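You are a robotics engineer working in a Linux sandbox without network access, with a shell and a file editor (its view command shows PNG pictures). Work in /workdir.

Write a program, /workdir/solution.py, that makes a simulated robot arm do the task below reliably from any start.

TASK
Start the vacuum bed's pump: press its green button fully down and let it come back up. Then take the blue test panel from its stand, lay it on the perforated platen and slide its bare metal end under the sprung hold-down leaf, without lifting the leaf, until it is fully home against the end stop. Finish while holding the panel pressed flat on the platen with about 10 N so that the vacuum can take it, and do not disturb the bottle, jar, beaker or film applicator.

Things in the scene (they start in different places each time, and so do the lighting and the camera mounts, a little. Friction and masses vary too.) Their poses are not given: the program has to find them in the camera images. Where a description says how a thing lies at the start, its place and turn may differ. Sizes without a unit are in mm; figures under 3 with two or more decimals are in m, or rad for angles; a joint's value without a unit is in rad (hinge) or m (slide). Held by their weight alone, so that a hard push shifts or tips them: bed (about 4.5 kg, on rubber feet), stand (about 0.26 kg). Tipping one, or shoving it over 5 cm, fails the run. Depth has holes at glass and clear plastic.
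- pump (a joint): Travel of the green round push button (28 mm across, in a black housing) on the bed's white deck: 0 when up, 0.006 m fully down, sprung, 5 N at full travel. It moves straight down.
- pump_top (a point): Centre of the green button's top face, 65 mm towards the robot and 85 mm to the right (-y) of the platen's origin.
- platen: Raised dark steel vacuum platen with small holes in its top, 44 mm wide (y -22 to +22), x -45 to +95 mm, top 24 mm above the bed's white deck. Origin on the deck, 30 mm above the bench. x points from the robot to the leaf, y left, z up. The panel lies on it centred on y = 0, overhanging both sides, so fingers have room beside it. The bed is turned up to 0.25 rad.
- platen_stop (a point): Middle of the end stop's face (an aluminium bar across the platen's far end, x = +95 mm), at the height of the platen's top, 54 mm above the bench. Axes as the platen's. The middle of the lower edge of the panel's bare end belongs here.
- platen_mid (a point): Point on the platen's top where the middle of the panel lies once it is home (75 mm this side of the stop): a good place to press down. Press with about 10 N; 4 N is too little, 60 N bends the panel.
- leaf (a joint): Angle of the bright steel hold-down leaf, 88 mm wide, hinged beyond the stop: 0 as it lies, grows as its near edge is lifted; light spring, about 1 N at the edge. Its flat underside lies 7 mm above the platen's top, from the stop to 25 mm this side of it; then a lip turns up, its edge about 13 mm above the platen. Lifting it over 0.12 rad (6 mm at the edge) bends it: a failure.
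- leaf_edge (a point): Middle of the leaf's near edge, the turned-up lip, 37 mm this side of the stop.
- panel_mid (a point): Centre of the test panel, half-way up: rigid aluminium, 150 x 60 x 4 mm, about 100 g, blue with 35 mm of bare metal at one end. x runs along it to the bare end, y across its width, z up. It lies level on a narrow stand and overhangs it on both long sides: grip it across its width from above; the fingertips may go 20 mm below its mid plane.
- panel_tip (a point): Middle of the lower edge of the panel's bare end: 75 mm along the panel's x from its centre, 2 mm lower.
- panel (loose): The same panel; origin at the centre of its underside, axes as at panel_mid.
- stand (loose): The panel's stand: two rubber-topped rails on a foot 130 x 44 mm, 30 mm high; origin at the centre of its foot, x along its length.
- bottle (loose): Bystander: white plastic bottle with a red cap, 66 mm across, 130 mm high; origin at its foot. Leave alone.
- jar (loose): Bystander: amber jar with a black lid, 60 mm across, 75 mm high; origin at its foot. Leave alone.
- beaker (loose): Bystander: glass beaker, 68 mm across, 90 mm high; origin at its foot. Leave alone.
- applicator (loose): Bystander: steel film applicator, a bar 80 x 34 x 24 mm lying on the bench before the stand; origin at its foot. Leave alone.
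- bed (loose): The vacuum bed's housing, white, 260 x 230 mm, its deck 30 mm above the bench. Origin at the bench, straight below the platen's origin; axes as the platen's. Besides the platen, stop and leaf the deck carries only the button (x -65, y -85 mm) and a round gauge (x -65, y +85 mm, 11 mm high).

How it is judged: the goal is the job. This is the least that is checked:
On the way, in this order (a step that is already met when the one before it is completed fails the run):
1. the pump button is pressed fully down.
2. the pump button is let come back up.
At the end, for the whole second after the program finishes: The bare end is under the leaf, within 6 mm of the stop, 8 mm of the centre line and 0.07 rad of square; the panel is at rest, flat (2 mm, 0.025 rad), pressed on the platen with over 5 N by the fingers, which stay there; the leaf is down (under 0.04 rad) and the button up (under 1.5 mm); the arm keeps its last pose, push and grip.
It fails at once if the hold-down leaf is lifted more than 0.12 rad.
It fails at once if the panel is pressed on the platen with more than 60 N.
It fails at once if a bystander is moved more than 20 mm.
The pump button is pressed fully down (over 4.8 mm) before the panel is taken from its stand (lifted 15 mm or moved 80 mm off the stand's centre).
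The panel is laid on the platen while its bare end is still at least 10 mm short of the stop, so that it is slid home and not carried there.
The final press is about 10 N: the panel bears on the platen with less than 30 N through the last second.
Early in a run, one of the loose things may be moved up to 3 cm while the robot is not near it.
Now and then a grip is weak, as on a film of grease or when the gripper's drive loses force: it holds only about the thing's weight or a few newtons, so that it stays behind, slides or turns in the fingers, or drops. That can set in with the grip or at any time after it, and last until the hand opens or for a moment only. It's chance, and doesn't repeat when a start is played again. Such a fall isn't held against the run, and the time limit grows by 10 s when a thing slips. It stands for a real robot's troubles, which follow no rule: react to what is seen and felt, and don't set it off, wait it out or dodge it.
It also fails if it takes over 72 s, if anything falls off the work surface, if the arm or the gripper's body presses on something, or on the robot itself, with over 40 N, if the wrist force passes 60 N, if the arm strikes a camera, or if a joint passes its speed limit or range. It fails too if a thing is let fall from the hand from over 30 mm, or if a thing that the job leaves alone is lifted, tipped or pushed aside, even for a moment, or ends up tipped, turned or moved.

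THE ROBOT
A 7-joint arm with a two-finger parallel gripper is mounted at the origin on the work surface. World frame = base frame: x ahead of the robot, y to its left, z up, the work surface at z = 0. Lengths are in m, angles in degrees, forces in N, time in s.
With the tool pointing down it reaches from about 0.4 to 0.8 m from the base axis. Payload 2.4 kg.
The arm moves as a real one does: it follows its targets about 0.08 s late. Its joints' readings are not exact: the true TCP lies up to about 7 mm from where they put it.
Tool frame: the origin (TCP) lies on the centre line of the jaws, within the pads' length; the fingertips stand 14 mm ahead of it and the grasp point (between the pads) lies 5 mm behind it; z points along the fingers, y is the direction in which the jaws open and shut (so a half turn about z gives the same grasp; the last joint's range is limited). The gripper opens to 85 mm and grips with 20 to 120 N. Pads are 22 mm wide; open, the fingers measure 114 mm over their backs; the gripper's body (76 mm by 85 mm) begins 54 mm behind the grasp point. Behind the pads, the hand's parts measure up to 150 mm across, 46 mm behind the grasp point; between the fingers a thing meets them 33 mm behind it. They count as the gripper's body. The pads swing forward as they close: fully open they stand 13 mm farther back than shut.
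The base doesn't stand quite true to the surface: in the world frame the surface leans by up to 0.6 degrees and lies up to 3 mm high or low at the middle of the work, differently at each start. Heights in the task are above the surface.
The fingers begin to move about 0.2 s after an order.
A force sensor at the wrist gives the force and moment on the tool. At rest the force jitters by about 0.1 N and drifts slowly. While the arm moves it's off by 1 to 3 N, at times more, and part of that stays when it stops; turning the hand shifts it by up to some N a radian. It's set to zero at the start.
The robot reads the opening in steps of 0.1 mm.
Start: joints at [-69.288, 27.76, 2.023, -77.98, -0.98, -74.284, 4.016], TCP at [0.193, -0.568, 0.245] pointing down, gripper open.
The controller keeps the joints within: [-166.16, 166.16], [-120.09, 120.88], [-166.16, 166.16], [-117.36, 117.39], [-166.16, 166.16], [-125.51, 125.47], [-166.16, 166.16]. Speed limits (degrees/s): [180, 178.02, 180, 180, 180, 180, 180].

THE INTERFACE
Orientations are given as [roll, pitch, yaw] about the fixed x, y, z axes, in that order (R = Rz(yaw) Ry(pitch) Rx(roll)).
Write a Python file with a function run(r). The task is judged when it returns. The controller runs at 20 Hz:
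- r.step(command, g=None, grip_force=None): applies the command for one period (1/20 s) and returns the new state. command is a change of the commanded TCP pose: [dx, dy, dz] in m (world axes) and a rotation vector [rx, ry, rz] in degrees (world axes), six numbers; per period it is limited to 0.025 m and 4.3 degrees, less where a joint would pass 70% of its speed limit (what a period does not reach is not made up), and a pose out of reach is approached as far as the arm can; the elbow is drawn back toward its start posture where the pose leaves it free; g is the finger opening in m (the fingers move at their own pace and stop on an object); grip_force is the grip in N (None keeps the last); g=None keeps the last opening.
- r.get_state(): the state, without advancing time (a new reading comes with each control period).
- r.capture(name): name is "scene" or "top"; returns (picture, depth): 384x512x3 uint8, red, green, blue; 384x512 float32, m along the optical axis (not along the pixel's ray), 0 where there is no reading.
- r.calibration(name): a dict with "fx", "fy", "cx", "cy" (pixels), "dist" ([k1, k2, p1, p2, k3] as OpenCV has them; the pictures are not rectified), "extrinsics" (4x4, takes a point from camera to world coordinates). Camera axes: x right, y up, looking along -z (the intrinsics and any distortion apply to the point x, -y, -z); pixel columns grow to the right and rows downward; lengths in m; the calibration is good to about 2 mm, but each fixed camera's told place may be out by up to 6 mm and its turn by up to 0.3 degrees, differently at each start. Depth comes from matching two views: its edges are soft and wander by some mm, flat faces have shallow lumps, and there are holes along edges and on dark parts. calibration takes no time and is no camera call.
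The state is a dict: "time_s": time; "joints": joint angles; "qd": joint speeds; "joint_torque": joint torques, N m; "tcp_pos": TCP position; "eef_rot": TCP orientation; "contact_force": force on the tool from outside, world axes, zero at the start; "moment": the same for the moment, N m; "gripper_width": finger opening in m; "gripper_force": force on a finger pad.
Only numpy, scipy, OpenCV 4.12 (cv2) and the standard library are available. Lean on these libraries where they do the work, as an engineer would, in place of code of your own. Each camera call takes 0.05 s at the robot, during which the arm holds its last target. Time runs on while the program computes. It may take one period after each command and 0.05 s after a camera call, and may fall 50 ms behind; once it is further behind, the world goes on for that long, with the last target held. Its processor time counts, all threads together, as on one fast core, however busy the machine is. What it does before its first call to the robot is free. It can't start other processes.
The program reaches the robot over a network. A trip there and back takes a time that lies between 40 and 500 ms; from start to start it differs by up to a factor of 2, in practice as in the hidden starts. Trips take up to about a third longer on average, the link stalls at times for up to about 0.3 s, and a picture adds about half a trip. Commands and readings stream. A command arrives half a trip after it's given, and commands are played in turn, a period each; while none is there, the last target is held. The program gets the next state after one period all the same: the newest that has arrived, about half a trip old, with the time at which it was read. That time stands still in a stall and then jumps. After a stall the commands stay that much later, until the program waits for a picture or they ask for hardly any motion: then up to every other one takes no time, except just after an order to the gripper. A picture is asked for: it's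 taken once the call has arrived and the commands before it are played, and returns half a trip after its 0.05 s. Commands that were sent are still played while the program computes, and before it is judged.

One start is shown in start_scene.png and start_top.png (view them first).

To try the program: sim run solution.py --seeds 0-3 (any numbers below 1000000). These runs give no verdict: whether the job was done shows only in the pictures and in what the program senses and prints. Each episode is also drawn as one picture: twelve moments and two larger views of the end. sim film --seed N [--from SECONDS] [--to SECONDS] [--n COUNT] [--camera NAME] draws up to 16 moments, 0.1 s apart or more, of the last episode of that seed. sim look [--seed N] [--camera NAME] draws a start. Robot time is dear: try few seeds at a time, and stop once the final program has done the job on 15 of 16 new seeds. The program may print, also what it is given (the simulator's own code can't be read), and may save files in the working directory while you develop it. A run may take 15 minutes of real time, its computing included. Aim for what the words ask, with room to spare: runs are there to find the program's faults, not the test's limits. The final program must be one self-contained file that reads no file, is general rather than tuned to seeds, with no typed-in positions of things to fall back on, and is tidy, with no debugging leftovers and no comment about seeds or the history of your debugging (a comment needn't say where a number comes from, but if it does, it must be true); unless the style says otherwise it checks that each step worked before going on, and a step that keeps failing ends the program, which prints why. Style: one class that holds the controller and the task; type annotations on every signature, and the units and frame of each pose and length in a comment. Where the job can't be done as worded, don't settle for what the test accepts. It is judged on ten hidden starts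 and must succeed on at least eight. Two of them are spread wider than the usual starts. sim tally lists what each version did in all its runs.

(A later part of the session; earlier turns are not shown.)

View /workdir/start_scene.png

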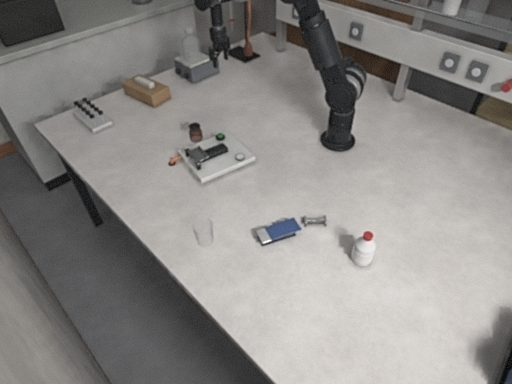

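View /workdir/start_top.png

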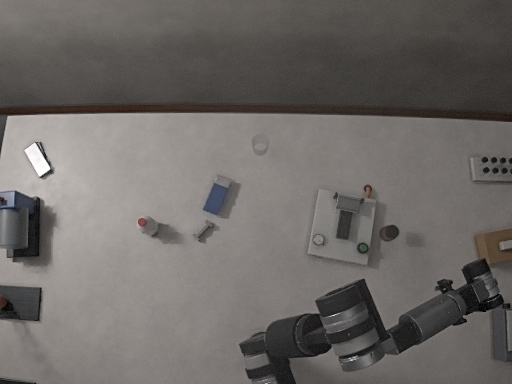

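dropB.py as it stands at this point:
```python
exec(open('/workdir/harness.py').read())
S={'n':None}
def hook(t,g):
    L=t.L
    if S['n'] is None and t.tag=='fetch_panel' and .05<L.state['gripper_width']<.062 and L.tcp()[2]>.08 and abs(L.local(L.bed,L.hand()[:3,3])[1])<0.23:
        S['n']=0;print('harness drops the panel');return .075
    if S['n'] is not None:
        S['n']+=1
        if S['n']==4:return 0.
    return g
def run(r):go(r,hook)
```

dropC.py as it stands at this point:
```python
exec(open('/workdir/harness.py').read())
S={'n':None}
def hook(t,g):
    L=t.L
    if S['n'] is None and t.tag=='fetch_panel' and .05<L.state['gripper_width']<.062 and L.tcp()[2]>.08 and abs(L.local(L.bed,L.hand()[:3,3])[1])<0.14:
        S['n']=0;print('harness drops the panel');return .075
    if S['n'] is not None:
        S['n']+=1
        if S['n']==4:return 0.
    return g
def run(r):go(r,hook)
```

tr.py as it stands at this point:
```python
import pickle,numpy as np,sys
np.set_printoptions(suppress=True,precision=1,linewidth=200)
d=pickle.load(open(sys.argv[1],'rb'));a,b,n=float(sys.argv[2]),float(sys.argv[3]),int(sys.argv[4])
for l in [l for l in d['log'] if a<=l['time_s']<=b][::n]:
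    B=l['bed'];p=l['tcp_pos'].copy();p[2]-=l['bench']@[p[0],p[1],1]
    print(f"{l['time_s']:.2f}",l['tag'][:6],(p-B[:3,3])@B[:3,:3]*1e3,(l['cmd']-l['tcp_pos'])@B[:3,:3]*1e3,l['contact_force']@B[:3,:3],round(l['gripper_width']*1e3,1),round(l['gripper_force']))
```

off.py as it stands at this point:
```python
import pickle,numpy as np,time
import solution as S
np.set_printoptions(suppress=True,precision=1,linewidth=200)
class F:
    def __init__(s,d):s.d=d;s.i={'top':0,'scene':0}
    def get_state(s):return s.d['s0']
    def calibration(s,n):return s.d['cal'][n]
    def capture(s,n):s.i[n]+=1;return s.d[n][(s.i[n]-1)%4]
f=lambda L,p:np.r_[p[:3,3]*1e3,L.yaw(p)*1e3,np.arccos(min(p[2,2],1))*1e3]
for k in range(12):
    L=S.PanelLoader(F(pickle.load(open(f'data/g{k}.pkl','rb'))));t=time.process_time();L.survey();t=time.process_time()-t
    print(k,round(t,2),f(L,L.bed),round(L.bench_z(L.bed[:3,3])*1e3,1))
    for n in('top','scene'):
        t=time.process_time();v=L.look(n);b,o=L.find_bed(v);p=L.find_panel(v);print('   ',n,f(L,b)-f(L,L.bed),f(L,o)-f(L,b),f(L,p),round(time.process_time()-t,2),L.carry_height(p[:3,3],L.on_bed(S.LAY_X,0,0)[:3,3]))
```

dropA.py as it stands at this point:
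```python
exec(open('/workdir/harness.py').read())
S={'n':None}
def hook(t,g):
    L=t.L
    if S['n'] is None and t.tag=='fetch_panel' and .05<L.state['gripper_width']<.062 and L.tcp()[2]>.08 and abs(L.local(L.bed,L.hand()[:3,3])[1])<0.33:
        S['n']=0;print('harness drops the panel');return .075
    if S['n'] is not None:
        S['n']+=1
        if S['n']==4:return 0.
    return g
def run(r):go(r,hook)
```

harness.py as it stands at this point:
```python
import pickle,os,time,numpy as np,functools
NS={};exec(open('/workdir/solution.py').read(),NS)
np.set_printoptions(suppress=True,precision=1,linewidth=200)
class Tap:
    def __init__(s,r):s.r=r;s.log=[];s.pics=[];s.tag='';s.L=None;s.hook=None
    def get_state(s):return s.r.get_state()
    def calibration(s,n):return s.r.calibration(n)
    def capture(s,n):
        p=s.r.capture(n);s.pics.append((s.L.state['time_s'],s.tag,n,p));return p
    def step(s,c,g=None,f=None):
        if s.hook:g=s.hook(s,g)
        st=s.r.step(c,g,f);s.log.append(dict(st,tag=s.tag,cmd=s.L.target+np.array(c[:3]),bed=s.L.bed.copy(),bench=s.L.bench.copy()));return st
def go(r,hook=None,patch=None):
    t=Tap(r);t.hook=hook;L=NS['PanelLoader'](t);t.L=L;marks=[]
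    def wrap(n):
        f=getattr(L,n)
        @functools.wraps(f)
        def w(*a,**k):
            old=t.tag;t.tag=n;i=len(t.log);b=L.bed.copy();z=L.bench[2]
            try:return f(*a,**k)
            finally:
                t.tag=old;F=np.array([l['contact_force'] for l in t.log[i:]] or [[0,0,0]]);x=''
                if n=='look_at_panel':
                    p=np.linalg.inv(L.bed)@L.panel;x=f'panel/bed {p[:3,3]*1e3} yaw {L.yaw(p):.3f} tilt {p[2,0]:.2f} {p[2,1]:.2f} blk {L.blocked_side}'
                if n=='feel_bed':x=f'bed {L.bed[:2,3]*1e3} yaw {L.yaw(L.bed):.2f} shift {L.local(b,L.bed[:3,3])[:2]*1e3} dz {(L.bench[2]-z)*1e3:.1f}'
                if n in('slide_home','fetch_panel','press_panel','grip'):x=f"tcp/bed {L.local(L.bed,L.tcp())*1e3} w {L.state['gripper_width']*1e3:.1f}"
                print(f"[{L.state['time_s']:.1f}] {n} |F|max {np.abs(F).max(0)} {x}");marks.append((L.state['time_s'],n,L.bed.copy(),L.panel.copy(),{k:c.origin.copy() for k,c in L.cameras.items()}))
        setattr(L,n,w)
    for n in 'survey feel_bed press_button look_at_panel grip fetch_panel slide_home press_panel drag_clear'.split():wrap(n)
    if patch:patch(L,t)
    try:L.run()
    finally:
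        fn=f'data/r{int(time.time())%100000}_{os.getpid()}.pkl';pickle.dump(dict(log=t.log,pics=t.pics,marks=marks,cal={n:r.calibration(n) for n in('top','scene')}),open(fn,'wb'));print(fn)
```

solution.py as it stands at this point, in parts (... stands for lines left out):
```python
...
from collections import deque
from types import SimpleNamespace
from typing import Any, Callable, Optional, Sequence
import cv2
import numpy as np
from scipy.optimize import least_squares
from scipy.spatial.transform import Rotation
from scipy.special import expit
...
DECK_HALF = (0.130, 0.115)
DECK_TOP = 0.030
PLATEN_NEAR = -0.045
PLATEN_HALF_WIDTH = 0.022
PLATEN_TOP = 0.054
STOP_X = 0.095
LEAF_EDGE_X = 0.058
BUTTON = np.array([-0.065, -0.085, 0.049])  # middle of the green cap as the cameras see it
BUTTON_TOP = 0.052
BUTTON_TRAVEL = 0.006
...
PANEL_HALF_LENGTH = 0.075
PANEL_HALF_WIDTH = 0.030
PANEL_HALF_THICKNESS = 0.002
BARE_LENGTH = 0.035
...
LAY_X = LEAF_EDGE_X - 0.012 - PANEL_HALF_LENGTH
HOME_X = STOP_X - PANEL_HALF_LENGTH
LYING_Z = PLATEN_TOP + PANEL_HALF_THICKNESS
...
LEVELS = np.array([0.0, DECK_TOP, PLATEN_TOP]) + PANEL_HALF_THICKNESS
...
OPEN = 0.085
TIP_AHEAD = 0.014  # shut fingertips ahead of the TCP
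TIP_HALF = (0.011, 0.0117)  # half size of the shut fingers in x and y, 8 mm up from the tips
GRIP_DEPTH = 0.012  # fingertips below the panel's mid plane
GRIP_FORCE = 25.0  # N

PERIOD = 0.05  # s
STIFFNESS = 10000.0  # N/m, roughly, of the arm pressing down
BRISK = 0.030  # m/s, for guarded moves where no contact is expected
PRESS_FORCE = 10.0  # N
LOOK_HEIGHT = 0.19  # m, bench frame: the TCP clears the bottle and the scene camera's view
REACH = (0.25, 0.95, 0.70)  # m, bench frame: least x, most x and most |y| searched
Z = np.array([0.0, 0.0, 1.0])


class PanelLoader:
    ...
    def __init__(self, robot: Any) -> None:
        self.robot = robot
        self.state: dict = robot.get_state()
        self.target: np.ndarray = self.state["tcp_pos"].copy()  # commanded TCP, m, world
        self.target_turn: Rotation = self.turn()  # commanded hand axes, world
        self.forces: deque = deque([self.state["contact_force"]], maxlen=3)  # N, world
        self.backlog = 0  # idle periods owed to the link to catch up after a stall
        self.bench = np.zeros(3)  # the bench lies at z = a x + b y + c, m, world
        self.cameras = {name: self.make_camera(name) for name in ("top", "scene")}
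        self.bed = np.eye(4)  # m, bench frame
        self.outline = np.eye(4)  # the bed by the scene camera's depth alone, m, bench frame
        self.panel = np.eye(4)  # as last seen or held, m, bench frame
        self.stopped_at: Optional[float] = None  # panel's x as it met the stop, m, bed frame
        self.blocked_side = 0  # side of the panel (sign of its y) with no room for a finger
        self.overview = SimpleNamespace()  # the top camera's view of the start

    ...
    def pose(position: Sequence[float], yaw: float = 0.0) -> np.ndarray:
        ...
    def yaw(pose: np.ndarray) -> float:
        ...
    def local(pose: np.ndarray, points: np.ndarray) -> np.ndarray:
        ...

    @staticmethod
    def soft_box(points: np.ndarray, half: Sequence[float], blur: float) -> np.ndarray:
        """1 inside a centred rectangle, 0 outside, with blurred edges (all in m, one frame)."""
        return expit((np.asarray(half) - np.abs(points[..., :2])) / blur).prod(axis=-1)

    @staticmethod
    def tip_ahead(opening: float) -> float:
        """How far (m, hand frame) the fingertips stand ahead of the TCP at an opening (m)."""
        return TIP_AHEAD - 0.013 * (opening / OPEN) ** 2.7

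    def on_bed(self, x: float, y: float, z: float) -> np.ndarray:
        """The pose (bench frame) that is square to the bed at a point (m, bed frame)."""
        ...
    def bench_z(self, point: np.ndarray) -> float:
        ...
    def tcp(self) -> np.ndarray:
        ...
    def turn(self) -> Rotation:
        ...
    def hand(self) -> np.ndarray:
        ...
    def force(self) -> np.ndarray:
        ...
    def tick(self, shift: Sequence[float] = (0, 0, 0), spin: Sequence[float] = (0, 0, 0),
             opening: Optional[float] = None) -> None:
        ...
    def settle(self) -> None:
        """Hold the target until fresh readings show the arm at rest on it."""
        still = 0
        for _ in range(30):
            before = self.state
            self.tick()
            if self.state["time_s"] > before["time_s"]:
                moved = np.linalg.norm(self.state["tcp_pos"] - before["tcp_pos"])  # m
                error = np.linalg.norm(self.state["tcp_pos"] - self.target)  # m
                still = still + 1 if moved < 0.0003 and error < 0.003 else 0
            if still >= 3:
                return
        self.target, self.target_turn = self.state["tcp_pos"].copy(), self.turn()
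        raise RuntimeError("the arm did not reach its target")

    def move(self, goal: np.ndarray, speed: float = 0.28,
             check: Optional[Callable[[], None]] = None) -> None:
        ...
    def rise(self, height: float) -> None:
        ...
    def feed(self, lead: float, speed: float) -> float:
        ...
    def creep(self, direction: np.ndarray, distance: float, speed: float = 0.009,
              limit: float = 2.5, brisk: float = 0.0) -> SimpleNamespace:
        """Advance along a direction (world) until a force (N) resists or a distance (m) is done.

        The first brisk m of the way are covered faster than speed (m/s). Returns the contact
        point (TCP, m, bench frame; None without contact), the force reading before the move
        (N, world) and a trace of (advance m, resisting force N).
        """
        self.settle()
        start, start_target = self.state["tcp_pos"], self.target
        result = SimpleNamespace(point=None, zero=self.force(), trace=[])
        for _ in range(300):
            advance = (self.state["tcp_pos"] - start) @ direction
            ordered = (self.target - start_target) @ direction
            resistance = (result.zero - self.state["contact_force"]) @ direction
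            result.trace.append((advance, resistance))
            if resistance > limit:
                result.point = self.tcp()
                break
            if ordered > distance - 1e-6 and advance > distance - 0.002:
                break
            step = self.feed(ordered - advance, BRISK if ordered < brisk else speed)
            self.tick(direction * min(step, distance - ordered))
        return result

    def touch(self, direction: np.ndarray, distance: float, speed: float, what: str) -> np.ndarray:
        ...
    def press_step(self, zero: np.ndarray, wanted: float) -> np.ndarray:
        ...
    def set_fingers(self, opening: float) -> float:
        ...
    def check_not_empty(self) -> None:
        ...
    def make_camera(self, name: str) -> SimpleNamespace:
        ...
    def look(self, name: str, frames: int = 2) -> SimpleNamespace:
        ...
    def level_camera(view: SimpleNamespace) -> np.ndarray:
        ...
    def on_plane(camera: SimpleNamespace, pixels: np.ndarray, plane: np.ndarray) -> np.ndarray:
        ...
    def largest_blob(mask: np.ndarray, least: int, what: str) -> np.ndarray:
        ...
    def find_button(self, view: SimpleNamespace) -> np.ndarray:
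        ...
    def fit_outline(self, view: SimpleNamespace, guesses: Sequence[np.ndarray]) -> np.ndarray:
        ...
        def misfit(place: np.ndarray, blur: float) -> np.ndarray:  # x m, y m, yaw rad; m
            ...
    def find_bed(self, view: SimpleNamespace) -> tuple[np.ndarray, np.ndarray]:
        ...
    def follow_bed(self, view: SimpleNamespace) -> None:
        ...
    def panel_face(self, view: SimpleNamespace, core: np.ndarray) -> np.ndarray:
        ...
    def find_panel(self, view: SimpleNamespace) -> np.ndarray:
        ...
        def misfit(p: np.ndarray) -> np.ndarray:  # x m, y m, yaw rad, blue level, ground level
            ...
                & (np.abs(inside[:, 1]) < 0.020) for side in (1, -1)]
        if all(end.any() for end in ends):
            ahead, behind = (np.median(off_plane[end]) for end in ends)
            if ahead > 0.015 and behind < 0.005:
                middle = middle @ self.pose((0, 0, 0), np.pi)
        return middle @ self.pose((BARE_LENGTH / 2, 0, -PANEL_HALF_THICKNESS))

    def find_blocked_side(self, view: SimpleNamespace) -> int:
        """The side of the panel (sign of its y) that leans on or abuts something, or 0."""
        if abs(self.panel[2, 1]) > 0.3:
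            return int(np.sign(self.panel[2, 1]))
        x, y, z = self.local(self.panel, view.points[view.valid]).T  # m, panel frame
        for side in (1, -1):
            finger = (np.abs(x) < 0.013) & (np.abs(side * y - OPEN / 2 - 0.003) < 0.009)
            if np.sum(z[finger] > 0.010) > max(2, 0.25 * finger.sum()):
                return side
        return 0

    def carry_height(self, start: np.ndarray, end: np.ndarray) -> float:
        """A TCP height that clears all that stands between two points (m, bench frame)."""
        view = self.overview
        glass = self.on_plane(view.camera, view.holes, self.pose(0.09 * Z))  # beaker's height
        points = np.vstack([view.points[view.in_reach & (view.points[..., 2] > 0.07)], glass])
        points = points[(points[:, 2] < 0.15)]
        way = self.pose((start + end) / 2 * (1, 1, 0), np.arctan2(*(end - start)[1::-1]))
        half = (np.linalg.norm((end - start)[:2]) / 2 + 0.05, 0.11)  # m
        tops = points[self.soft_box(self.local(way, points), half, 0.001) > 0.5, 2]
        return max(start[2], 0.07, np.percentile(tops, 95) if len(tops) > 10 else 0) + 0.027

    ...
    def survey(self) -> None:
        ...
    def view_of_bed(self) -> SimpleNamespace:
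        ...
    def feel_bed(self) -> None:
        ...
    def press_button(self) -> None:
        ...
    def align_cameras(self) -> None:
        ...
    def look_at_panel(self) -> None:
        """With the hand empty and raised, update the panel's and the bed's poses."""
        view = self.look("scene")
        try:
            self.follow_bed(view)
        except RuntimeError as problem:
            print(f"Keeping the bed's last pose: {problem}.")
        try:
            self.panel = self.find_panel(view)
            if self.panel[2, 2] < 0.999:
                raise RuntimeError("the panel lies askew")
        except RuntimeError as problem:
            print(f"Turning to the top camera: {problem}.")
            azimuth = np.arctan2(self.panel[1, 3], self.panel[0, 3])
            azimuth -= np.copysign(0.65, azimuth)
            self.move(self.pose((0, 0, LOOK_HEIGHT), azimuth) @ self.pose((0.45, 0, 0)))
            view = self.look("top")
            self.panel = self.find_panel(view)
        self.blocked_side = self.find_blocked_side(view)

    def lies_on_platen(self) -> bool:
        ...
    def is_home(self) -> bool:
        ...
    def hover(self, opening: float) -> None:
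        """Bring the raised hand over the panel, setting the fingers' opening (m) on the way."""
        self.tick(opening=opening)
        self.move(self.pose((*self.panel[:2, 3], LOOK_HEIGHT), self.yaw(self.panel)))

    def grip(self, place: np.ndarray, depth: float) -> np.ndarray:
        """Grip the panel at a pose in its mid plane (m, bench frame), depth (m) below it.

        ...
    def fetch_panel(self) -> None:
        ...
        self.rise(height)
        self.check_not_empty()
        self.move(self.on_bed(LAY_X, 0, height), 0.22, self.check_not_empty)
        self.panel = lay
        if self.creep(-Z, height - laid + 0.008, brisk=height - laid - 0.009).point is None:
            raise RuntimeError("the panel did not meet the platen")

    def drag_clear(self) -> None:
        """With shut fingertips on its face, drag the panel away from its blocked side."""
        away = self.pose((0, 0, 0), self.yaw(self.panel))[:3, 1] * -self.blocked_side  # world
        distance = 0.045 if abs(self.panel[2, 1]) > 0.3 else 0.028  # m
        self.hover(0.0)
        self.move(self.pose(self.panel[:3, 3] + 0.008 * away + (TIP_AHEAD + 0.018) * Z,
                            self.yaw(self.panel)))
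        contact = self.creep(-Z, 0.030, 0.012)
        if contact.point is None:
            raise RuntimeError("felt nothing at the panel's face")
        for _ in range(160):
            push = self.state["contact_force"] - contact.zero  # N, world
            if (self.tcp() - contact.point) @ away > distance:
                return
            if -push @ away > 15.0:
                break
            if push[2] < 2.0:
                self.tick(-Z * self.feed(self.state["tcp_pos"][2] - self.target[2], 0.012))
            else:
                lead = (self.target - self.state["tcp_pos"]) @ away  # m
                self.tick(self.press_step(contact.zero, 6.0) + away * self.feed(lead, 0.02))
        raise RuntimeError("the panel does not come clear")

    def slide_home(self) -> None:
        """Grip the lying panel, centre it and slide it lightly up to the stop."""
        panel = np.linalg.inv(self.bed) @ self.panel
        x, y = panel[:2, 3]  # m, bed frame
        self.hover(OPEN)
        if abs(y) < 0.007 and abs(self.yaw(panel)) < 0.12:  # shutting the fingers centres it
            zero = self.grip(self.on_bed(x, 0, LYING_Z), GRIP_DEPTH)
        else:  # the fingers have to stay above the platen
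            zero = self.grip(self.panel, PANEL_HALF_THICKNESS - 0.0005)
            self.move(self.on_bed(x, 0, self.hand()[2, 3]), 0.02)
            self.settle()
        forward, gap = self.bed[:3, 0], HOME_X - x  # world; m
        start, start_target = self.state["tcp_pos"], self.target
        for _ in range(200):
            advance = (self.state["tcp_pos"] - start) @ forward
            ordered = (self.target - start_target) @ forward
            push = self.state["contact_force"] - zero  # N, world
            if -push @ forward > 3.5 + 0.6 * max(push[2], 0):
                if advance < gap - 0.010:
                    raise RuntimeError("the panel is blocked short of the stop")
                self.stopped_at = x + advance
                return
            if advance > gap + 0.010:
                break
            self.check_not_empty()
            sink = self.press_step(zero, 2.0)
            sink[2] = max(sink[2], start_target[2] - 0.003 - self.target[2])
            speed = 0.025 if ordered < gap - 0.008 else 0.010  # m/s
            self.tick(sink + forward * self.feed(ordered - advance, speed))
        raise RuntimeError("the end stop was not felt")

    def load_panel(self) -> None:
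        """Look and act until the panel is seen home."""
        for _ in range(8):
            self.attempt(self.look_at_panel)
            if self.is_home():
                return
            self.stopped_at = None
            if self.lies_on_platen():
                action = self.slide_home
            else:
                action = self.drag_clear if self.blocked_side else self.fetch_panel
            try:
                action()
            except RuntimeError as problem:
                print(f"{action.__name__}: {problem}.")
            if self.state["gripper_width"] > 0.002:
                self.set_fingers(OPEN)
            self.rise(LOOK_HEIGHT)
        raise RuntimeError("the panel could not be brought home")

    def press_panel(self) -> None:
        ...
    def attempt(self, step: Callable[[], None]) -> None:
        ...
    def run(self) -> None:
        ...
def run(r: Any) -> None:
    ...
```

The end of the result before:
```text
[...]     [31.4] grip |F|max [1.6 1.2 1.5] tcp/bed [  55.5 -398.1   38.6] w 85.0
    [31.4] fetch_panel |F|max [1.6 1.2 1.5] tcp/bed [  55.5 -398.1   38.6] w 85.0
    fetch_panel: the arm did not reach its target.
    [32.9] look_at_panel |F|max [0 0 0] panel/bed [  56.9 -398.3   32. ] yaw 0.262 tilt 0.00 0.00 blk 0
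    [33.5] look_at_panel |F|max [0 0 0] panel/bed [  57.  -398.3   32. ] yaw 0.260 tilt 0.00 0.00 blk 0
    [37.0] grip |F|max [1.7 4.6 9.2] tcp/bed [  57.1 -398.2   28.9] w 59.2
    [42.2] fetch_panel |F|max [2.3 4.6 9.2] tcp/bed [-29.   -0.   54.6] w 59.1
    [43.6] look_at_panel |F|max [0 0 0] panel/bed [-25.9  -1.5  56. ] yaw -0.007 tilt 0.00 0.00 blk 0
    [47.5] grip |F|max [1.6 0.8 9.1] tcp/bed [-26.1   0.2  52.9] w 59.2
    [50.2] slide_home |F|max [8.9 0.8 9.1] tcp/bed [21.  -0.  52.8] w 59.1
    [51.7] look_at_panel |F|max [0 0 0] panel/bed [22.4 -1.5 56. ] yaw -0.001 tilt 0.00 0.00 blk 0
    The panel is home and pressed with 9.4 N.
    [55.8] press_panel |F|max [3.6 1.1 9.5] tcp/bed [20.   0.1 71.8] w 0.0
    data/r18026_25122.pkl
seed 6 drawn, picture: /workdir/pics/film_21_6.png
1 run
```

```bash
cd /workdir; python3 - <<'E'
s=open('solution.py').read()
def rep(a,b):
    global s
    assert s.count(a)==1,a
    s=s.replace(a,b)
rep('''        self.target, self.target_turn = self.state["tcp_pos"].copy(), self.turn()
''','''        if np.linalg.norm(self.force()) < 6.0:  # not held up by anything: orders were cut short
            self.target, self.target_turn = self.state["tcp_pos"].copy(), self.turn()
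''')
rep('''LOOK_HEIGHT), self.yaw(self.panel)))
''','''LOOK_HEIGHT), self.yaw(self.panel)))
        if abs(self.state["gripper_width"] - opening) > 0.003:
            if abs(self.set_fingers(opening) - opening) > 0.003:
                raise RuntimeError("the fingers do not follow their order")
''')
open('solution.py','w').write(s)
E
sed -i "s/.05<L.state\['gripper_width'\]<.062/L.state['gripper_force']>10/" drop?.py
sim run dropA.py --seeds 1 | grep -v "|F|max \[0 0 0\] $"; sim run dropB.py --seeds 5;  sim run dropC.py --seeds 6
```

```text
seed 1: ran (54.32 s)
  peaks (forces smoothed over 0.04 s; joint_speed as a share of its limit): {'wrist_N': 21.93, 'joint_speed': 0.36}
  printed:
    The bed has been moved.
    [14.9] feel_bed |F|max [ 5.7  8.3 18.7] bed [ 447.4 -177.2] yaw 0.23 shift [ 19.8 -19.5] dz 4.7
    [18.9] press_button |F|max [ 2.8  4.3 16.3] 
    [20.2] look_at_panel |F|max [0 0 0] panel/bed [239.1 376.9  32. ] yaw 0.012 tilt 0.00 0.00 blk 0
    [23.1] look_at_panel |F|max [0 0 0] panel/bed [239.1 376.8  32. ] yaw 0.012 tilt 0.00 0.00 blk 0
    [26.4] grip |F|max [0.8 3.  8. ] tcp/bed [239.3 376.4  29.3] w 59.1
    harness drops the panel
    [28.5] fetch_panel |F|max [1.9 3.  8. ] tcp/bed [121.  119.  100.2] w 0.1
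    fetch_panel: the panel has slipped out of the fingers.
    [29.2] look_at_panel |F|max [0 0 0] panel/bed [208.3 267.1   2. ] yaw -0.019 tilt 0.00 0.00 blk 0
    [34.0] grip |F|max [ 8.2 13.4 34.5] tcp/bed [209.  267.8   7.9] w 58.9
    [38.8] fetch_panel |F|max [ 8.2 13.4 34.5] tcp/bed [-29.   -0.4  63.2] w 58.9
    [40.3] look_at_panel |F|max [0 0 0] panel/bed [-31.7  -1.1  56. ] yaw 0.022 tilt 0.00 0.00 blk 0
    [43.7] grip |F|max [ 1.   2.  10.7] tcp/bed [-31.7  -0.4  53.2] w 59.2
    [46.2] slide_home |F|max [ 7.6  2.1 10.7] tcp/bed [16.3 -0.3 53.2] w 59.1
    [47.7] look_at_panel |F|max [0 0 0] panel/bed [17.5 -1.7 56. ] yaw 0.020 tilt 0.00 0.00 blk 0
    The panel is home and pressed with 10.2 N.
    [53.0] press_panel |F|max [ 2.8  2.9 14.3] tcp/bed [20.1 -0.4 71.8] w 0.0
    data/r18136_26989.pkl
seed 1 drawn, picture: /workdir/pics/film_22_1.png
1 run
seed 5: stopped at 42.53 s: the force at the wrist passed 60 N (42.53 s, 0.05 s of it while the program computed)
  peaks (forces smoothed over 0.04 s; joint_speed as a share of its limit): {'wrist_N': 76.48, 'joint_speed': 0.26}
  printed:
    [0.0] survey |F|max [0 0 0] 
    [13.2] feel_bed |F|max [ 7.7  8.1 17.2] bed [ 480.5 -260.8] yaw -0.12 shift [0.1 3.6] dz -1.4
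    [17.4] press_button |F|max [ 3.   3.9 18.7] 
    [18.7] look_at_panel |F|max [0 0 0] panel/bed [-11.8 411.8  32. ] yaw -0.012 tilt 0.00 0.00 blk 0
    [21.2] look_at_panel |F|max [0 0 0] panel/bed [-12.1 411.8  32. ] yaw -0.014 tilt 0.00 0.00 blk 0
    [24.5] grip |F|max [ 3.7  2.  13.1] tcp/bed [-11.6 412.1  29.6] w 59.7
    harness drops the panel
    [27.1] fetch_panel |F|max [ 3.7  2.  13.1] tcp/bed [-23.6  11.8  99. ] w 0.3
    fetch_panel: the panel has slipped out of the fingers.
    [27.8] look_at_panel |F|max [0 0 0] panel/bed [ 14.6 164.5   2. ] yaw 0.082 tilt 0.00 0.00 blk -1
    [33.5] drag_clear |F|max [ 3.6  3.7 20.8] 
    [34.5] look_at_panel |F|max [0 0 0] panel/bed [ 12.3 195.    2. ] yaw 0.127 tilt 0.00 0.00 blk 0
    [39.3] grip |F|max [ 3.3  8.6 48.3] tcp/bed [ 18.1 197.2  17.7] w 0.2
    [39.3] fetch_panel |F|max [ 3.3  8.6 48.3] tcp/bed [ 18.1 197.2  17.7] w 0.2
    fetch_panel: the fingers shut to 0 mm, not on the panel.
    [40.2] look_at_panel |F|max [0 0 0] panel/bed [ 18.6 167.2   2. ] yaw 0.017 tilt 0.00 0.00 blk 0
    [42.5] grip |F|max [1.1 1.4 1.3] tcp/bed [ 17.8 166.8  39.6] w 85.0
    [42.5] fetch_panel |F|max [1.1 1.4 1.3] tcp/bed [ 17.8 166.8  39.6] w 85.0
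seed 5 drawn, picture: /workdir/pics/film_23_5.png
1 run
seed 6: ran (60.87 s, 0.05 s of it while the program computed)
  peaks (forces smoothed over 0.04 s; joint_speed as a share of its limit): {'wrist_N': 45.77, 'joint_speed': 0.32}
  printed:
    [0.0] survey |F|max [0 0 0] 
    The bed has been moved.
    [16.4] feel_bed |F|max [ 9.   6.1 13.9] bed [509. 264.] yaw -0.05 shift [17.7  2.3] dz -6.0
    [20.8] press_button |F|max [ 4.9  2.5 17.9] 
    [22.1] look_at_panel |F|max [0 0 0] panel/bed [  55.6 -397.3   32. ] yaw 0.257 tilt 0.00 0.00 blk 0
    [24.4] look_at_panel |F|max [0 0 0] panel/bed [  55.3 -397.4   32. ] yaw 0.259 tilt 0.00 0.00 blk 0
    [27.9] grip |F|max [2.4 1.1 7.1] tcp/bed [  55.5 -398.    29.6] w 59.1
    harness drops the panel
    [32.3] fetch_panel |F|max [ 7.1  1.3 34. ] tcp/bed [-28.8  -0.4  67.7] w 0.0
    Turning to the top camera: the panel lies askew.
    [35.2] look_at_panel |F|max [1.5 1.2 1.6] panel/bed [ 15.2 -76.3  44. ] yaw -0.089 tilt -0.15 -0.00 blk 0
    [40.5] grip |F|max [1.8 3.4 8.8] tcp/bed [ 16.5 -77.2  53.3] w 58.1
    [45.3] fetch_panel |F|max [2.2 3.4 8.8] tcp/bed [-28.8  -0.3  65.9] w 58.1
    [47.0] look_at_panel |F|max [0 0 0] panel/bed [-26.6  -1.6  56. ] yaw -0.006 tilt 0.00 0.00 blk 0
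    [50.7] grip |F|max [1.9 1.2 7.3] tcp/bed [-26.5  -0.4  53.8] w 59.2
    [53.6] slide_home |F|max [10.6  1.2  8.6] tcp/bed [21.3 -0.4 53.8] w 59.1
    [55.1] look_at_panel |F|max [0 0 0] panel/bed [22.2 -1.9 56. ] yaw -0.004 tilt 0.00 0.00 blk 0
    The panel is home and pressed with 10.1 N.
    [59.4] press_panel |F|max [ 3.8  1.  10.5] tcp/bed [20.2 -0.3 71.8] w 0.0
    data/r18346_29769.pkl
seed 6 drawn, picture: /workdir/pics/film_24_6.png
1 run
```

```bash
cd /workdir; sim film --seed 5 --from 33 --to 42.5 --n 12 --camera scene; f=$(ls -t data/r*.pkl | sed -n 2p); echo $f; python3 tr.py $f 35.3 39.6 2; echo; python3 tr.py data/r18136* 32.2 34.6 1
```

```text
picture: /workdir/pics/part_0_5.png
data/r18136_26989.pkl
35.31 fetch_ [179.7 205.2  99.3] [-15.9 -26.9  -0.1] [ 1.5  1.2 -1.3] 58.9 27
35.41 fetch_ [167.2 183.4  99.4] [-18.8 -28.3  -0.2] [ 2.2  2.7 -0.9] 58.9 27
35.51 fetch_ [152.3 160.3  99.4] [-21.3 -28.5  -0.2] [ 1.3  0.3 -0.3] 58.9 27
35.61 fetch_ [135.4 136.7  99.5] [-23.3 -27.7  -0.3] [ 0.7  0.6 -0.4] 58.9 27
35.71 fetch_ [116.7 113.7  99.6] [-24.7 -25.9  -0.3] [ 1.   0.2 -0.3] 58.9 27
35.81 fetch_ [96.9 91.9 99.6] [-25.2 -23.5  -0.4] [ 1.3  1.2 -0.7] 58.9 27
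35.91 fetch_ [76.4 72.  99.6] [-24.8 -20.5  -0.4] [ 0.4  1.6 -0.2] 58.9 27
36.01 fetch_ [56.  54.3 99.6] [-23.6 -17.3  -0.4] [-0.1  0.9 -1.2] 58.9 27
36.11 fetch_ [36.4 39.1 99.6] [-21.4 -14.1  -0.5] [ 0.   0.4 -1.2] 58.9 27
36.21 fetch_ [18.4 26.6 99.6] [-18.5 -10.9  -0.5] [ 0.4  0.8 -2. ] 58.9 27
36.31 fetch_ [ 2.5 16.5 99.6] [-14.9  -7.9  -0.5] [ 0.8  0.7 -1.7] 58.9 27
36.41 fetch_ [-10.7   8.9  99.6] [-10.8  -5.1  -0.6] [ 0.5  0.2 -1. ] 58.9 27
36.51 fetch_ [-20.4   3.7  99.5] [-6.7 -2.7 -0.6] [ 0.1  1.  -1. ] 58.9 27
36.61 fetch_ [-26.5   0.6  99.4] [-2.5 -0.6 -0.5] [-0.2  1.3 -0.9] 58.9 27
36.71 fetch_ [-29.1  -0.5  99.4] [ 0.1  0.5 -0.4] [ 0.4  1.  -0.9] 58.9 27
36.81 fetch_ [-29.1  -0.5  99.3] [ 0.1  0.5 -0.4] [ 0.6  1.2 -1. ] 58.9 27
36.91 fetch_ [-29.1  -0.5  99.3] [ 0.1  0.5 -1.9] [ 0.7  1.3 -0.9] 58.9 27
37.01 fetch_ [-28.7  -0.8  99.2] [-0.3  0.8 -4.7] [ 0.6  1.1 -0.3] 58.9 27
37.11 fetch_ [-28.6  -0.9  96.7] [-0.4  0.9 -5.2] [ 0.7  1.5 -1. ] 58.9 27
37.21 fetch_ [-29.   -0.6  93.1] [ 0.   0.6 -4.7] [ 0.8  1.2 -1. ] 58.9 27
37.31 fetch_ [-29.3  -0.6  89.7] [ 0.3  0.6 -4.3] [ 0.7  1.5 -1.1] 58.9 27
37.41 fetch_ [-29.2  -0.5  86.6] [ 0.2  0.5 -4.2] [ 0.8  1.7 -0.6] 58.9 27
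37.51 fetch_ [-29.   -0.4  83.6] [ 0.   0.4 -4.1] [ 1.   1.2 -0.6] 58.9 27
37.61 fetch_ [-29.   -0.4  80.5] [ 0.   0.4 -4.1] [ 0.8  1.6 -0.9] 58.9 27
37.71 fetch_ [-29.   -0.4  77.5] [ 0.   0.4 -4.1] [ 0.6  1.5 -1. ] 58.9 27
37.81 fetch_ [-29.   -0.4  74.5] [ 0.   0.4 -4.1] [ 0.7  1.4 -0.8] 58.9 27
37.91 fetch_ [-29.   -0.4  71.5] [ 0.   0.4 -1.7] [ 0.8  1.4 -1. ] 58.9 27
38.01 fetch_ [-29.2  -0.2  70.1] [ 0.2  0.2 -1.1] [ 0.6  1.3 -1.1] 58.9 27
38.11 fetch_ [-29.   -0.4  69.6] [-0.   0.4 -1.5] [ 0.5  1.3 -1. ] 58.9 27
38.21 fetch_ [-28.9  -0.4  68.8] [-0.1  0.4 -1.6] [ 0.8  1.2 -1. ] 58.9 27
38.31 fetch_ [-29.   -0.4  67.8] [-0.   0.4 -1.6] [ 0.7  1.1 -0.9] 58.9 27
38.41 fetch_ [-29.   -0.4  66.9] [-0.   0.4 -1.5] [ 0.8  1.3 -0.9] 58.9 27
38.51 fetch_ [-29.   -0.4  66. ] [-0.   0.4 -1.5] [ 0.7  1.2 -1. ] 58.9 27
38.61 fetch_ [-29.   -0.4  65. ] [-0.   0.4 -1.5] [ 0.7  1.3 -1. ] 58.9 27
38.71 fetch_ [-29.   -0.4  64.1] [-0.   0.4 -1.5] [ 0.6  1.4 -0.9] 58.9 27
38.81 fetch_ [-29.   -0.4  63.2] [-0.   0.4 -1.5] [0.7 1.4 1.5] 58.9 27
38.91  [-29.   -0.4  63. ] [-0.   0.4 -1.3] [-0.7  3.4 14.4] 58.9 28
39.01  [-29.   -0.4  63. ] [-0.   0.4 -1.3] [-1.1  3.5 14.7] 58.9 28
39.11  [-28.7  -0.6  62.8] [-0.3  0.6 -1. ] [0.9 1.2 0.9] 63.5 0
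39.21  [-28.9  -0.5  62.2] [-0.1  0.5 -0.5] [0.6 1.5 0.4] 77.3 0
39.31  [-29.   -0.5  62.1] [-0.   0.5 -0.3] [0.6 1.4 0.4] 85.0 0
39.41  [-28.9  -0.4  62.1] [-0.1  0.4 -0.3] [0.5 1.3 0.4] 85.0 0
39.51  [-28.9  -0.3  62. ] [-0.1  0.3  4.1] [0.6 1.3 0.4] 85.0 0

32.21 grip [208.8 266.7  10.1] [-0.4  0.4 -2.6] [0.4 1.3 0.2] 85.0 0
32.26 grip [208.7 266.8   9.4] [-0.3  0.4 -2.5] [0.4 1.3 0.2] 85.0 0
32.31 grip [208.6 266.8   8.7] [-0.3  0.4 -2.4] [0.6 1.3 0.3] 85.0 0
32.36 grip [208.6 266.8   8. ] [-0.3  0.4 -2.3] [0.4 1.4 0.5] 85.0 0
32.41 grip [208.6 266.8   7.3] [-0.3  0.4 -2.2] [0.7 1.6 0.2] 85.0 0
32.46 grip [208.6 266.8   6.7] [-0.3  0.4 -2.1] [0.5 1.5 0.4] 85.0 0
32.51 grip [208.7 266.8   6. ] [-0.3  0.4 -2.1] [0.6 1.2 0.4] 85.0 0
32.56 grip [208.7 266.8   5.4] [-0.3  0.4 -2.1] [0.6 1.2 0.2] 85.0 0
32.61 grip [208.7 266.8   4.8] [-0.4  0.4 -2.1] [0.6 1.2 0.2] 85.0 0
32.66 grip [208.8 266.8   4.2] [-0.4  0.4 -2.1] [0.6 1.2 0.3] 85.0 0
32.71 grip [208.8 266.8   3.6] [-0.4  0.4 -2.1] [0.5 1.3 0.4] 85.0 0
32.76 grip [208.7 266.8   3. ] [-0.4  0.4 -2. ] [0.4 1.4 0.5] 85.0 0
32.81 grip [208.6 266.8   2.3] [-0.2  0.4 -2. ] [0.8 1.4 0.3] 85.0 0
32.86 grip [208.5 266.8   1.6] [-0.1  0.4 -1.9] [0.6 1.2 0.4] 85.0 0
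32.91 grip [208.4 266.8   1. ] [-0.1  0.4 -1.9] [0.7 1.4 0.5] 85.0 0
32.96 grip [208.4 266.8   0.4] [-0.1  0.4 -1.9] [0.6 1.4 0.3] 85.0 0
33.01 grip [208.4 266.8  -0.2] [-0.1  0.4 -1.9] [0.4 1.5 0.5] 85.0 0
33.06 grip [208.4 266.8  -0.5] [-0.1  0.3 -2.2] [-1.   1.6 13.1] 85.0 6
33.11 grip [208.4 266.8  -0.5] [-0.1  0.3 -1.6] [-2.   1.8 14.5] 85.0 7
33.16 grip [208.4 266.8  -0.5] [-0.1  0.2  0.1] [-2.8  1.9 17.8] 85.0 9
33.21 grip [208.4 266.8  -0.5] [-0.1  0.2  2.4] [-2.3  1.9 17.1] 85.0 8
33.26 grip [208.4 266.8  -0.4] [-0.   0.1  4.6] [-0.8  1.4  8.4] 85.0 4
33.31 grip [208.3 266.8   0.1] [0.1 0.1 5.7] [0.8 0.9 0.1] 85.0 0
33.36 grip [207.6 266.7   1.4] [0.8 0.1 5. ] [ 0.4  1.3 -0.1] 85.0 0
33.41 grip [207.2 266.7   3.2] [1.2 0.2 3.3] [ 0.4  1.4 -0.1] 85.0 0
33.46 grip [207.2 266.5   4.7] [1.2 0.3 1.7] [0.7 1.4 0.4] 85.0 0
33.51 grip [207.4 266.4   5.7] [1.  0.4 0.8] [0.4 1.3 0.4] 85.0 0
33.56 grip [207.7 266.4   6. ] [0.7 0.4 0.4] [0.5 1.6 0.2] 85.0 0
33.61 grip [207.8 266.4   6.1] [0.6 0.4 0.3] [0.4 1.3 0.2] 85.0 0
33.66 grip [207.9 266.3   6.2] [0.5 0.5 0.2] [0.6 1.4 0.1] 80.5 0
33.71 grip [208.  266.3   6.3] [0.4 0.5 0.1] [0.7 1.5 0.1] 73.9 0
33.76 grip [208.1 266.4   6.3] [0.3 0.4 0.1] [ 0.6  1.3 -0.1] 67.0 0
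33.81 grip [208.2 268.6   7.2] [ 0.2 -1.8 -0.8] [-4.9 14.9 34.5] 59.8 19
33.86 grip [208.5 268.8   7.9] [-0.1 -2.  -1.5] [ 0.3  1.6 -0.6] 58.9 27
33.91 grip [208.9 268.2   7.9] [-0.5 -1.4 -1.5] [ 0.5  0.9 -1. ] 58.9 27
33.96 grip [209.  267.8   7.9] [-0.6 -1.  -1.5] [ 0.4  1.1 -1.4] 58.9 27
34.01 fetch_ [209.  267.6   7.9] [-0.6 -0.8 -0.3] [ 0.5  1.1 -1.3] 58.9 27
34.06 fetch_ [209.1 267.5   7.9] [-0.6 -0.7  3.1] [ 0.7  1.8 -0.1] 58.9 28
34.11 fetch_ [209.1 267.5   7.9] [-0.6 -0.7  8.6] [ 0.8  1.8 -0.7] 58.9 27
34.16 fetch_ [208.4 267.5   8.7] [-0.  -0.7 15.1] [ 0.7  1.2 -2.2] 58.9 27
34.21 fetch_ [207.1 267.3  11.8] [ 1.3 -0.5 20.8] [ 0.4  1.1 -2.4] 58.9 27
34.26 fetch_ [206.1 267.   17.5] [ 2.3 -0.2 24.9] [-0.2  1.2 -1.8] 58.9 27
34.31 fetch_ [206.1 266.7  25.7] [ 2.3  0.2 26.9] [-0.2  1.1 -2. ] 58.9 27
34.36 fetch_ [206.8 266.4  35.8] [ 1.6  0.4 27.2] [ 0.4  0.6 -1.1] 58.9 27
34.41 fetch_ [207.4 266.2  46.6] [ 1.   0.6 26.2] [ 0.3  1.5 -1.9] 58.9 27
34.46 fetch_ [207.8 266.1  57.4] [ 0.6  0.7 24.1] [ 0.8  1.5 -1.4] 58.9 27
34.51 fetch_ [208.1 266.1  67.9] [ 0.3  0.7 20.9] [ 1.2  1.6 -0.8] 58.9 27
34.56 fetch_ [208.3 266.1  77.6] [ 0.1  0.7 16.7] [ 1.1  1.2 -0.3] 58.9 27
```

View /workdir/pics/part_0_5.png

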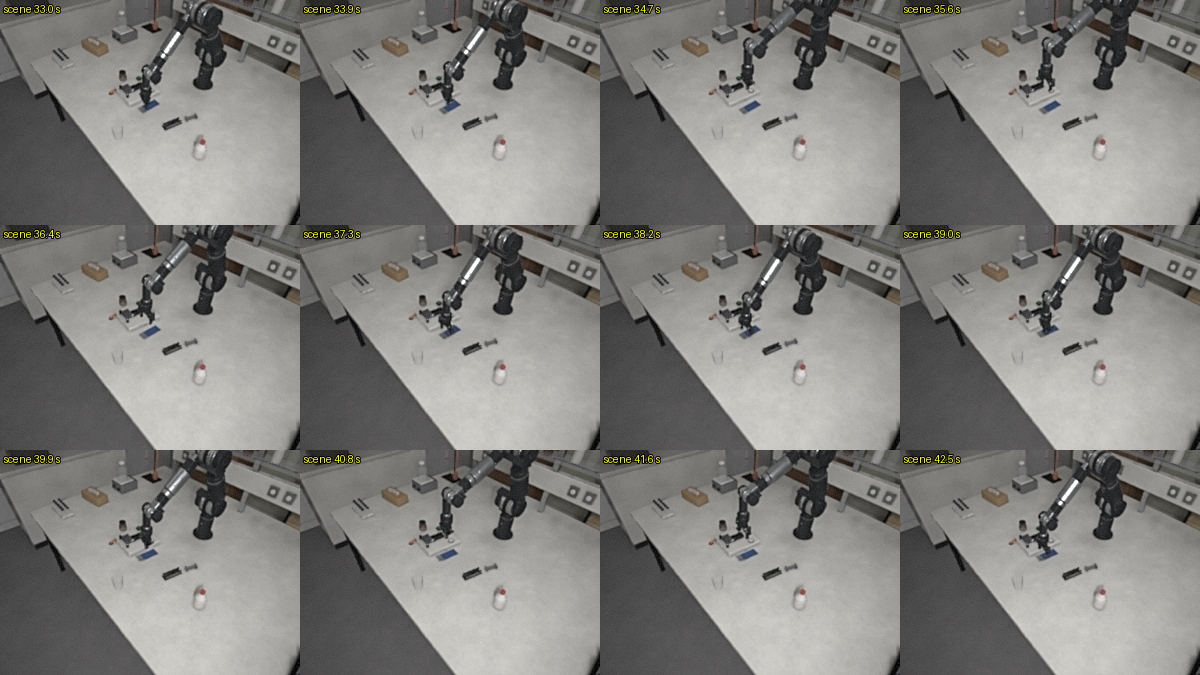

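```bash
cd /workdir; python3 - <<'E'
s=open('solution.py').read()
def rep(a,b):
    global s
    assert s.count(a)==1,a
    s=s.replace(a,b)
def between(a,b,new):
    global s
    assert s.count(a)==1 and s.count(b)==1,(a,b)
    s=s[:s.index(a)]+new+s[s.index(b):]
rep("BRISK = 0.030","BRISK = 0.025")
rep('''        self.blocked_side = 0  # side of the panel (sign of its y) with no room for a finger
''','''        self.over_floor = False  # whether the fingers would meet a surface beside the panel
        self.sidestep = 0.0  # shift that would make room for the hand, m, along the panel's y
''')
between("    def find_blocked_side(","    def carry_height(",'''    def check_room(self, view: SimpleNamespace) -> None:
        """Note what lies beside the panel, where the open hand has to go."""
        x, y, z = self.local(self.panel, view.points[view.valid]).T  # m, panel frame
        beside = (np.abs(x) < 0.018) & (np.abs(y) > 0.038) & (np.abs(y) < 0.080)
        fingers = beside & (np.abs(y) < 0.058)
        self.over_floor = bool(np.sum(z[fingers] > -0.012) > 0.35 * fingers.sum())
        hand_underside = 0.010 + 3 * np.maximum(np.abs(y) - 0.064, 0)  # m: it widens upwards
        in_the_way = y[beside & (z > hand_underside) & (z < 0.08)]
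        self.sidestep = 0.0
        if abs(self.panel[2, 1]) > 0.3:  # it leans on something with one long edge
            self.sidestep = -0.05 * np.sign(self.panel[2, 1])
        elif len(in_the_way) > 4:
            side = np.sign(np.median(in_the_way))
            self.sidestep = -side * (0.080 - np.percentile(in_the_way[side * in_the_way > 0] * side, 10))

''')
rep("self.blocked_side = self.find_blocked_side(view)","self.check_room(view)")
rep("self.drag_clear if self.blocked_side else","self.drag_clear if self.sidestep else")
rep('''drag the panel away from its blocked side."""
        away = self.pose((0, 0, 0), self.yaw(self.panel))[:3, 1] * -self.blocked_side  # world
        distance = 0.045 if abs(self.panel[2, 1]) > 0.3 else 0.028  # m
''','''drag the panel to where it can be gripped."""
        away = self.pose((0, 0, 0), self.yaw(self.panel))[:3, 1] * np.sign(self.sidestep)  # world
''')
rep("@ away > distance:","@ away > abs(self.sidestep):")
between("    def grip(","    def drag_clear(",'''    def skim_shut(self, up: np.ndarray) -> None:
        """Close to the panel's width, backing off along up (world) as the pads swing forward."""
        openings = np.linspace(OPEN, 2 * PANEL_HALF_WIDTH - 0.001, 19)  # m
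        late = np.zeros(2)  # the fingers answer about two periods later than the arm
        lifts = np.concatenate([late, np.diff(self.tip_ahead(openings))])  # m
        for index, lift in enumerate(lifts):
            self.tick(up * lift, opening=openings[min(index + 1, len(openings) - 1)])

    def grip(self, place: np.ndarray, shallow: Optional[float] = None) -> np.ndarray:
        """Grip the panel at a pose in its mid plane (m, bench frame).

        For a shallow grip the fingertips go down by that much (m below the mid plane) or to
        just above the floor, and keep that height as they close. Returns the force reading
        (N, world) from before they touched anything.
        """
        up = place[:3, 2]
        if place[2, 2] < 0.999:
            self.move(place @ self.pose(0.08 * Z))
        clear = 0.009 if shallow is None else 0.035  # open fingertips above the mid plane, m
        self.move(place @ self.pose((self.tip_ahead(OPEN) + clear) * Z))
        swing = self.tip_ahead(2 * PANEL_HALF_WIDTH) - self.tip_ahead(OPEN)  # m
        depth = GRIP_DEPTH - swing if shallow is None else shallow  # of the open fingertips, m
        descent = self.creep(-up, clear + depth, 0.012, brisk=clear - 0.009)
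        if descent.point is not None:
            if self.local(place, descent.point)[2] - self.tip_ahead(OPEN) > 0.006:
                raise RuntimeError("the fingers are blocked above the panel")
            hand = self.hand()
            hand[:3, 3] = descent.point + 0.001 * up
            self.move(hand)
        if descent.point is not None or shallow is not None:
            self.skim_shut(up)
        opening = self.set_fingers(0.0)
        if abs(opening - 2 * PANEL_HALF_WIDTH) > 0.006:
            raise RuntimeError(f"the fingers shut to {opening * 1e3:.0f} mm, not on the panel")
        return descent.zero

    def fetch_panel(self) -> None:
        """Pick the panel up and lay it on the platen, its bare end short of the leaf."""
        self.hover(OPEN)
        if self.panel[2, 2] > 0.999 and not self.over_floor:
            self.look_at_panel()  # its stand may have been moved while the arm was on its way
        self.grip(self.panel, 0.010 if self.over_floor else None)
        laid = LYING_Z + self.local(self.panel, self.tcp())[2]  # TCP height once it is laid, m
        lay = self.on_bed(LAY_X, 0, LYING_Z)
        height = self.carry_height(self.panel[:3, 3], lay[:3, 3])
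        self.rise(height)
        self.check_not_empty()
        self.move(self.on_bed(LAY_X, 0, height), 0.22, self.check_not_empty)
        self.panel = lay
        descent = self.creep(-Z, height - laid + 0.008, brisk=height - laid - 0.009,
                             check=self.check_not_empty)
        if descent.point is None:
            raise RuntimeError("the panel did not meet the platen")

''')
rep("self.on_bed(x, 0, LYING_Z), GRIP_DEPTH)","self.on_bed(x, 0, LYING_Z))")
rep("self.grip(self.panel, PANEL_HALF_THICKNESS - 0.0005)","self.grip(self.panel, PANEL_HALF_THICKNESS - 0.0005)")
rep('''              limit: float = 2.5, brisk: float = 0.0) -> SimpleNamespace:''','''              limit: float = 2.5, brisk: float = 0.0,
              check: Optional[Callable[[], None]] = None) -> SimpleNamespace:''')
rep('''            self.tick(direction * min(step, distance - ordered))
''','''            self.tick(direction * min(step, distance - ordered))
            if check:
                check()
''')
rep('''def tip_ahead(opening: float) -> float:''','''def tip_ahead(opening: float | np.ndarray) -> float | np.ndarray:''')
open('solution.py','w').write(s)
E
python3 --version; sed -i 's/blk {L.blocked_side}/floor {L.over_floor} side {L.sidestep:.3f}/' harness.py
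cat >> off.py <<'E'
        L.panel=p;L.check_room(v);print('ROOM',k,n,L.over_floor,L.sidestep)
E
python3 off.py | grep ROOM | tr '\n' ';'; echo; sim run dropB.py --seeds 5-6
```

```text
Python 3.13.15
ROOM 0 top False 0.0;ROOM 0 scene False 0.0;ROOM 1 top False 0.0;ROOM 1 scene False 0.0;ROOM 2 top False 0.0;ROOM 2 scene False 0.0;ROOM 3 top False 0.0;ROOM 3 scene False 0.0;ROOM 4 top False 0.0;ROOM 4 scene False 0.0;ROOM 5 top False 0.0;ROOM 5 scene False 0.0;ROOM 6 top False 0.0;ROOM 6 scene False 0.0;ROOM 7 top False 0.0;ROOM 7 scene False 0.0;ROOM 8 top False 0.0;ROOM 8 scene False 0.0;ROOM 9 top False 0.0;ROOM 9 scene False 0.0;ROOM 10 top False 0.0;ROOM 10 scene False 0.0;ROOM 11 top False 0.0;ROOM 11 scene False 0.0;
seed 5: stopped at 82.00 s: out of time (82.0 s)
  peaks (forces smoothed over 0.04 s; joint_speed as a share of its limit): {'wrist_N': 28.36, 'joint_speed': 0.26}
  printed:
    [0.0] survey |F|max [0 0 0] 
    [13.2] feel_bed |F|max [ 7.9  8.2 17.8] bed [ 480.5 -260.9] yaw -0.12 shift [-0.   3.5] dz -1.4
    [17.3] press_button |F|max [ 3.2  3.9 19.1] 
    [18.6] look_at_panel |F|max [0 0 0] panel/bed [-13.7 411.6  32. ] yaw -0.008 tilt 0.00 0.00 floor False side 0.000
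    [21.1] look_at_panel |F|max [0 0 0] panel/bed [-14.  411.6  32. ] yaw -0.010 tilt 0.00 0.00 floor False side 0.000
    [24.4] grip |F|max [ 3.6  1.2 13. ] tcp/bed [-13.4 411.9  29.6] w 59.7
    harness drops the panel
    [27.0] fetch_panel |F|max [ 3.6  2.1 13. ] tcp/bed [-23.7  11.8  96.4] w 0.3
    fetch_panel: the panel has slipped out of the fingers.
    [27.7] look_at_panel |F|max [0 0 0] panel/bed [ 15.7 148.7   2. ] yaw 0.054 tilt 0.00 0.00 floor True side 0.041
    [34.1] drag_clear |F|max [ 4.5  3.7 25.5] 
    [35.0] look_at_panel |F|max [0 0 0] panel/bed [ 14.  191.1   2. ] yaw 0.104 tilt 0.00 0.00 floor True side 0.000
    [41.5] grip |F|max [ 3.   5.7 28. ] tcp/bed [ 17.4 192.4  17.8] w 0.1
    [41.5] fetch_panel |F|max [ 3.   5.7 28. ] tcp/bed [ 17.4 192.4  17.8] w 0.1
    fetch_panel: the fingers shut to 0 mm, not on the panel.
    [42.5] look_at_panel |F|max [0 0 0] panel/bed [ 17.7 164.5   2. ] yaw 0.027 tilt 0.00 0.00 floor True side 0.026
    [48.1] drag_clear |F|max [ 4.7  3.9 21.7] 
    [49.1] look_at_panel |F|max [0 0 0] panel/bed [ 17.8 192.5   2. ] yaw 0.079 tilt 0.00 0.00 floor True side 0.000
    [55.5] grip |F|max [ 2.2  5.8 28. ] tcp/bed [ 21.3 193.8  17.8] w 0.1
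    [55.5] fetch_panel |F|max [ 2.2  5.8 28. ] tcp/bed [ 21.3 193.8  17.8] w 0.1
    fetch_panel: the fingers shut to 0 mm, not on the panel.
    [56.5] look_at_panel |F|max [0 0 0] panel/bed [ 21.2 167.3   2. ] yaw 0.007 tilt 0.00 0.00 floor True side 0.025
    [62.7] drag_clear |F|max [ 6.5  5.  28.7] 
    [63.7] look_at_panel |F|max [0 0 0] panel/bed [ 21.9 193.4   2. ] yaw 0.073 tilt 0.00 0.00 floor True side 0.000
    [70.2] grip |F|max [ 4.   1.8 19.8] tcp/bed [ 21.9 193.2  10.8] w 58.7
    [74.6] fetch_panel |F|max [ 4.   1.8 19.8] tcp/bed [-29.   -0.1  64.9] w 58.7
    [76.1] look_at_panel |F|max [0 0 0] panel/bed [-29.7  -7.4  56. ] yaw -0.046 tilt 0.00 0.00 floor False side 0.000
    [81.5] grip |F|max [1.1 3.5 3.5] tcp/bed [-29.7  -7.5  63.8] w 59.0
    [82.0] slide_home |F|max [1.1 3.5 3.5] tcp/bed [-29.9  -1.7  63.9] w 59.0
seed 6: ran (72.05 s, 0.23 s of it while the program computed)
  peaks (forces smoothed over 0.04 s; joint_speed as a share of its limit): {'wrist_N': 29.7, 'joint_speed': 0.32}
  printed:
    [0.0] survey |F|max [0 0 0] 
    The bed has been moved.
    [16.5] feel_bed |F|max [ 9.6  5.9 13.9] bed [509.  263.9] yaw -0.06 shift [17.7  2.3] dz -6.0
    [20.9] press_button |F|max [ 4.4  2.6 17.6] 
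    [22.2] look_at_panel |F|max [0 0 0] panel/bed [  57.4 -396.7   32. ] yaw 0.262 tilt 0.00 0.00 floor False side 0.000
    [24.6] look_at_panel |F|max [0 0 0] panel/bed [  57.  -396.7   32. ] yaw 0.263 tilt 0.00 0.00 floor False side 0.000
    [28.0] grip |F|max [2.1 1.  7. ] tcp/bed [  57.2 -397.3   29.7] w 59.1
    harness drops the panel
    [30.6] fetch_panel |F|max [3.3 1.3 8.1] tcp/bed [-19.8 -14.5  97.5] w 0.9
    fetch_panel: the panel has slipped out of the fingers.
    [31.3] look_at_panel |F|max [0 0 0] panel/bed [  38.3 -158.     2. ] yaw 0.003 tilt 0.00 0.00 floor True side -0.034
    [37.8] drag_clear |F|max [ 6.4  4.  23. ] 
    [38.7] look_at_panel |F|max [0 0 0] panel/bed [  38.2 -187.1    2. ] yaw -0.005 tilt 0.00 0.00 floor True side -0.021
    [44.5] drag_clear |F|max [ 7.7  4.9 30.1] 
    [45.4] look_at_panel |F|max [0 0 0] panel/bed [  38.1 -210.6    2. ] yaw -0.001 tilt 0.00 0.00 floor True side 0.000
    [52.1] grip |F|max [ 6.1  1.1 25.3] tcp/bed [  38.5 -211.3   10.6] w 58.3
    [56.4] fetch_panel |F|max [ 6.1  1.6 25.3] tcp/bed [-28.9  -0.4  65.6] w 58.2
    [57.9] look_at_panel |F|max [0 0 0] panel/bed [-27.8  -1.4  56. ] yaw -0.001 tilt 0.00 0.00 floor False side 0.000
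    [61.6] grip |F|max [1.8 1.1 8.9] tcp/bed [-27.7  -0.4  53.9] w 59.2
    [64.4] slide_home |F|max [9.5 1.1 8.9] tcp/bed [20.6 -0.4 53.8] w 59.1
    [65.9] look_at_panel |F|max [0 0 0] panel/bed [21.7 -1.5 56. ] yaw 0.003 tilt 0.00 0.00 floor False side 0.000
    The panel is home and pressed with 9.4 N.
    [70.6] press_panel |F|max [3.5 0.9 9.7] tcp/bed [20.2 -0.3 71.9] w 0.0
    data/r18562_31931.pkl
seed 5 drawn, picture: /workdir/pics/film_26_5.png
seed 6 drawn, picture: /workdir/pics/film_26_6.png
2 run
```

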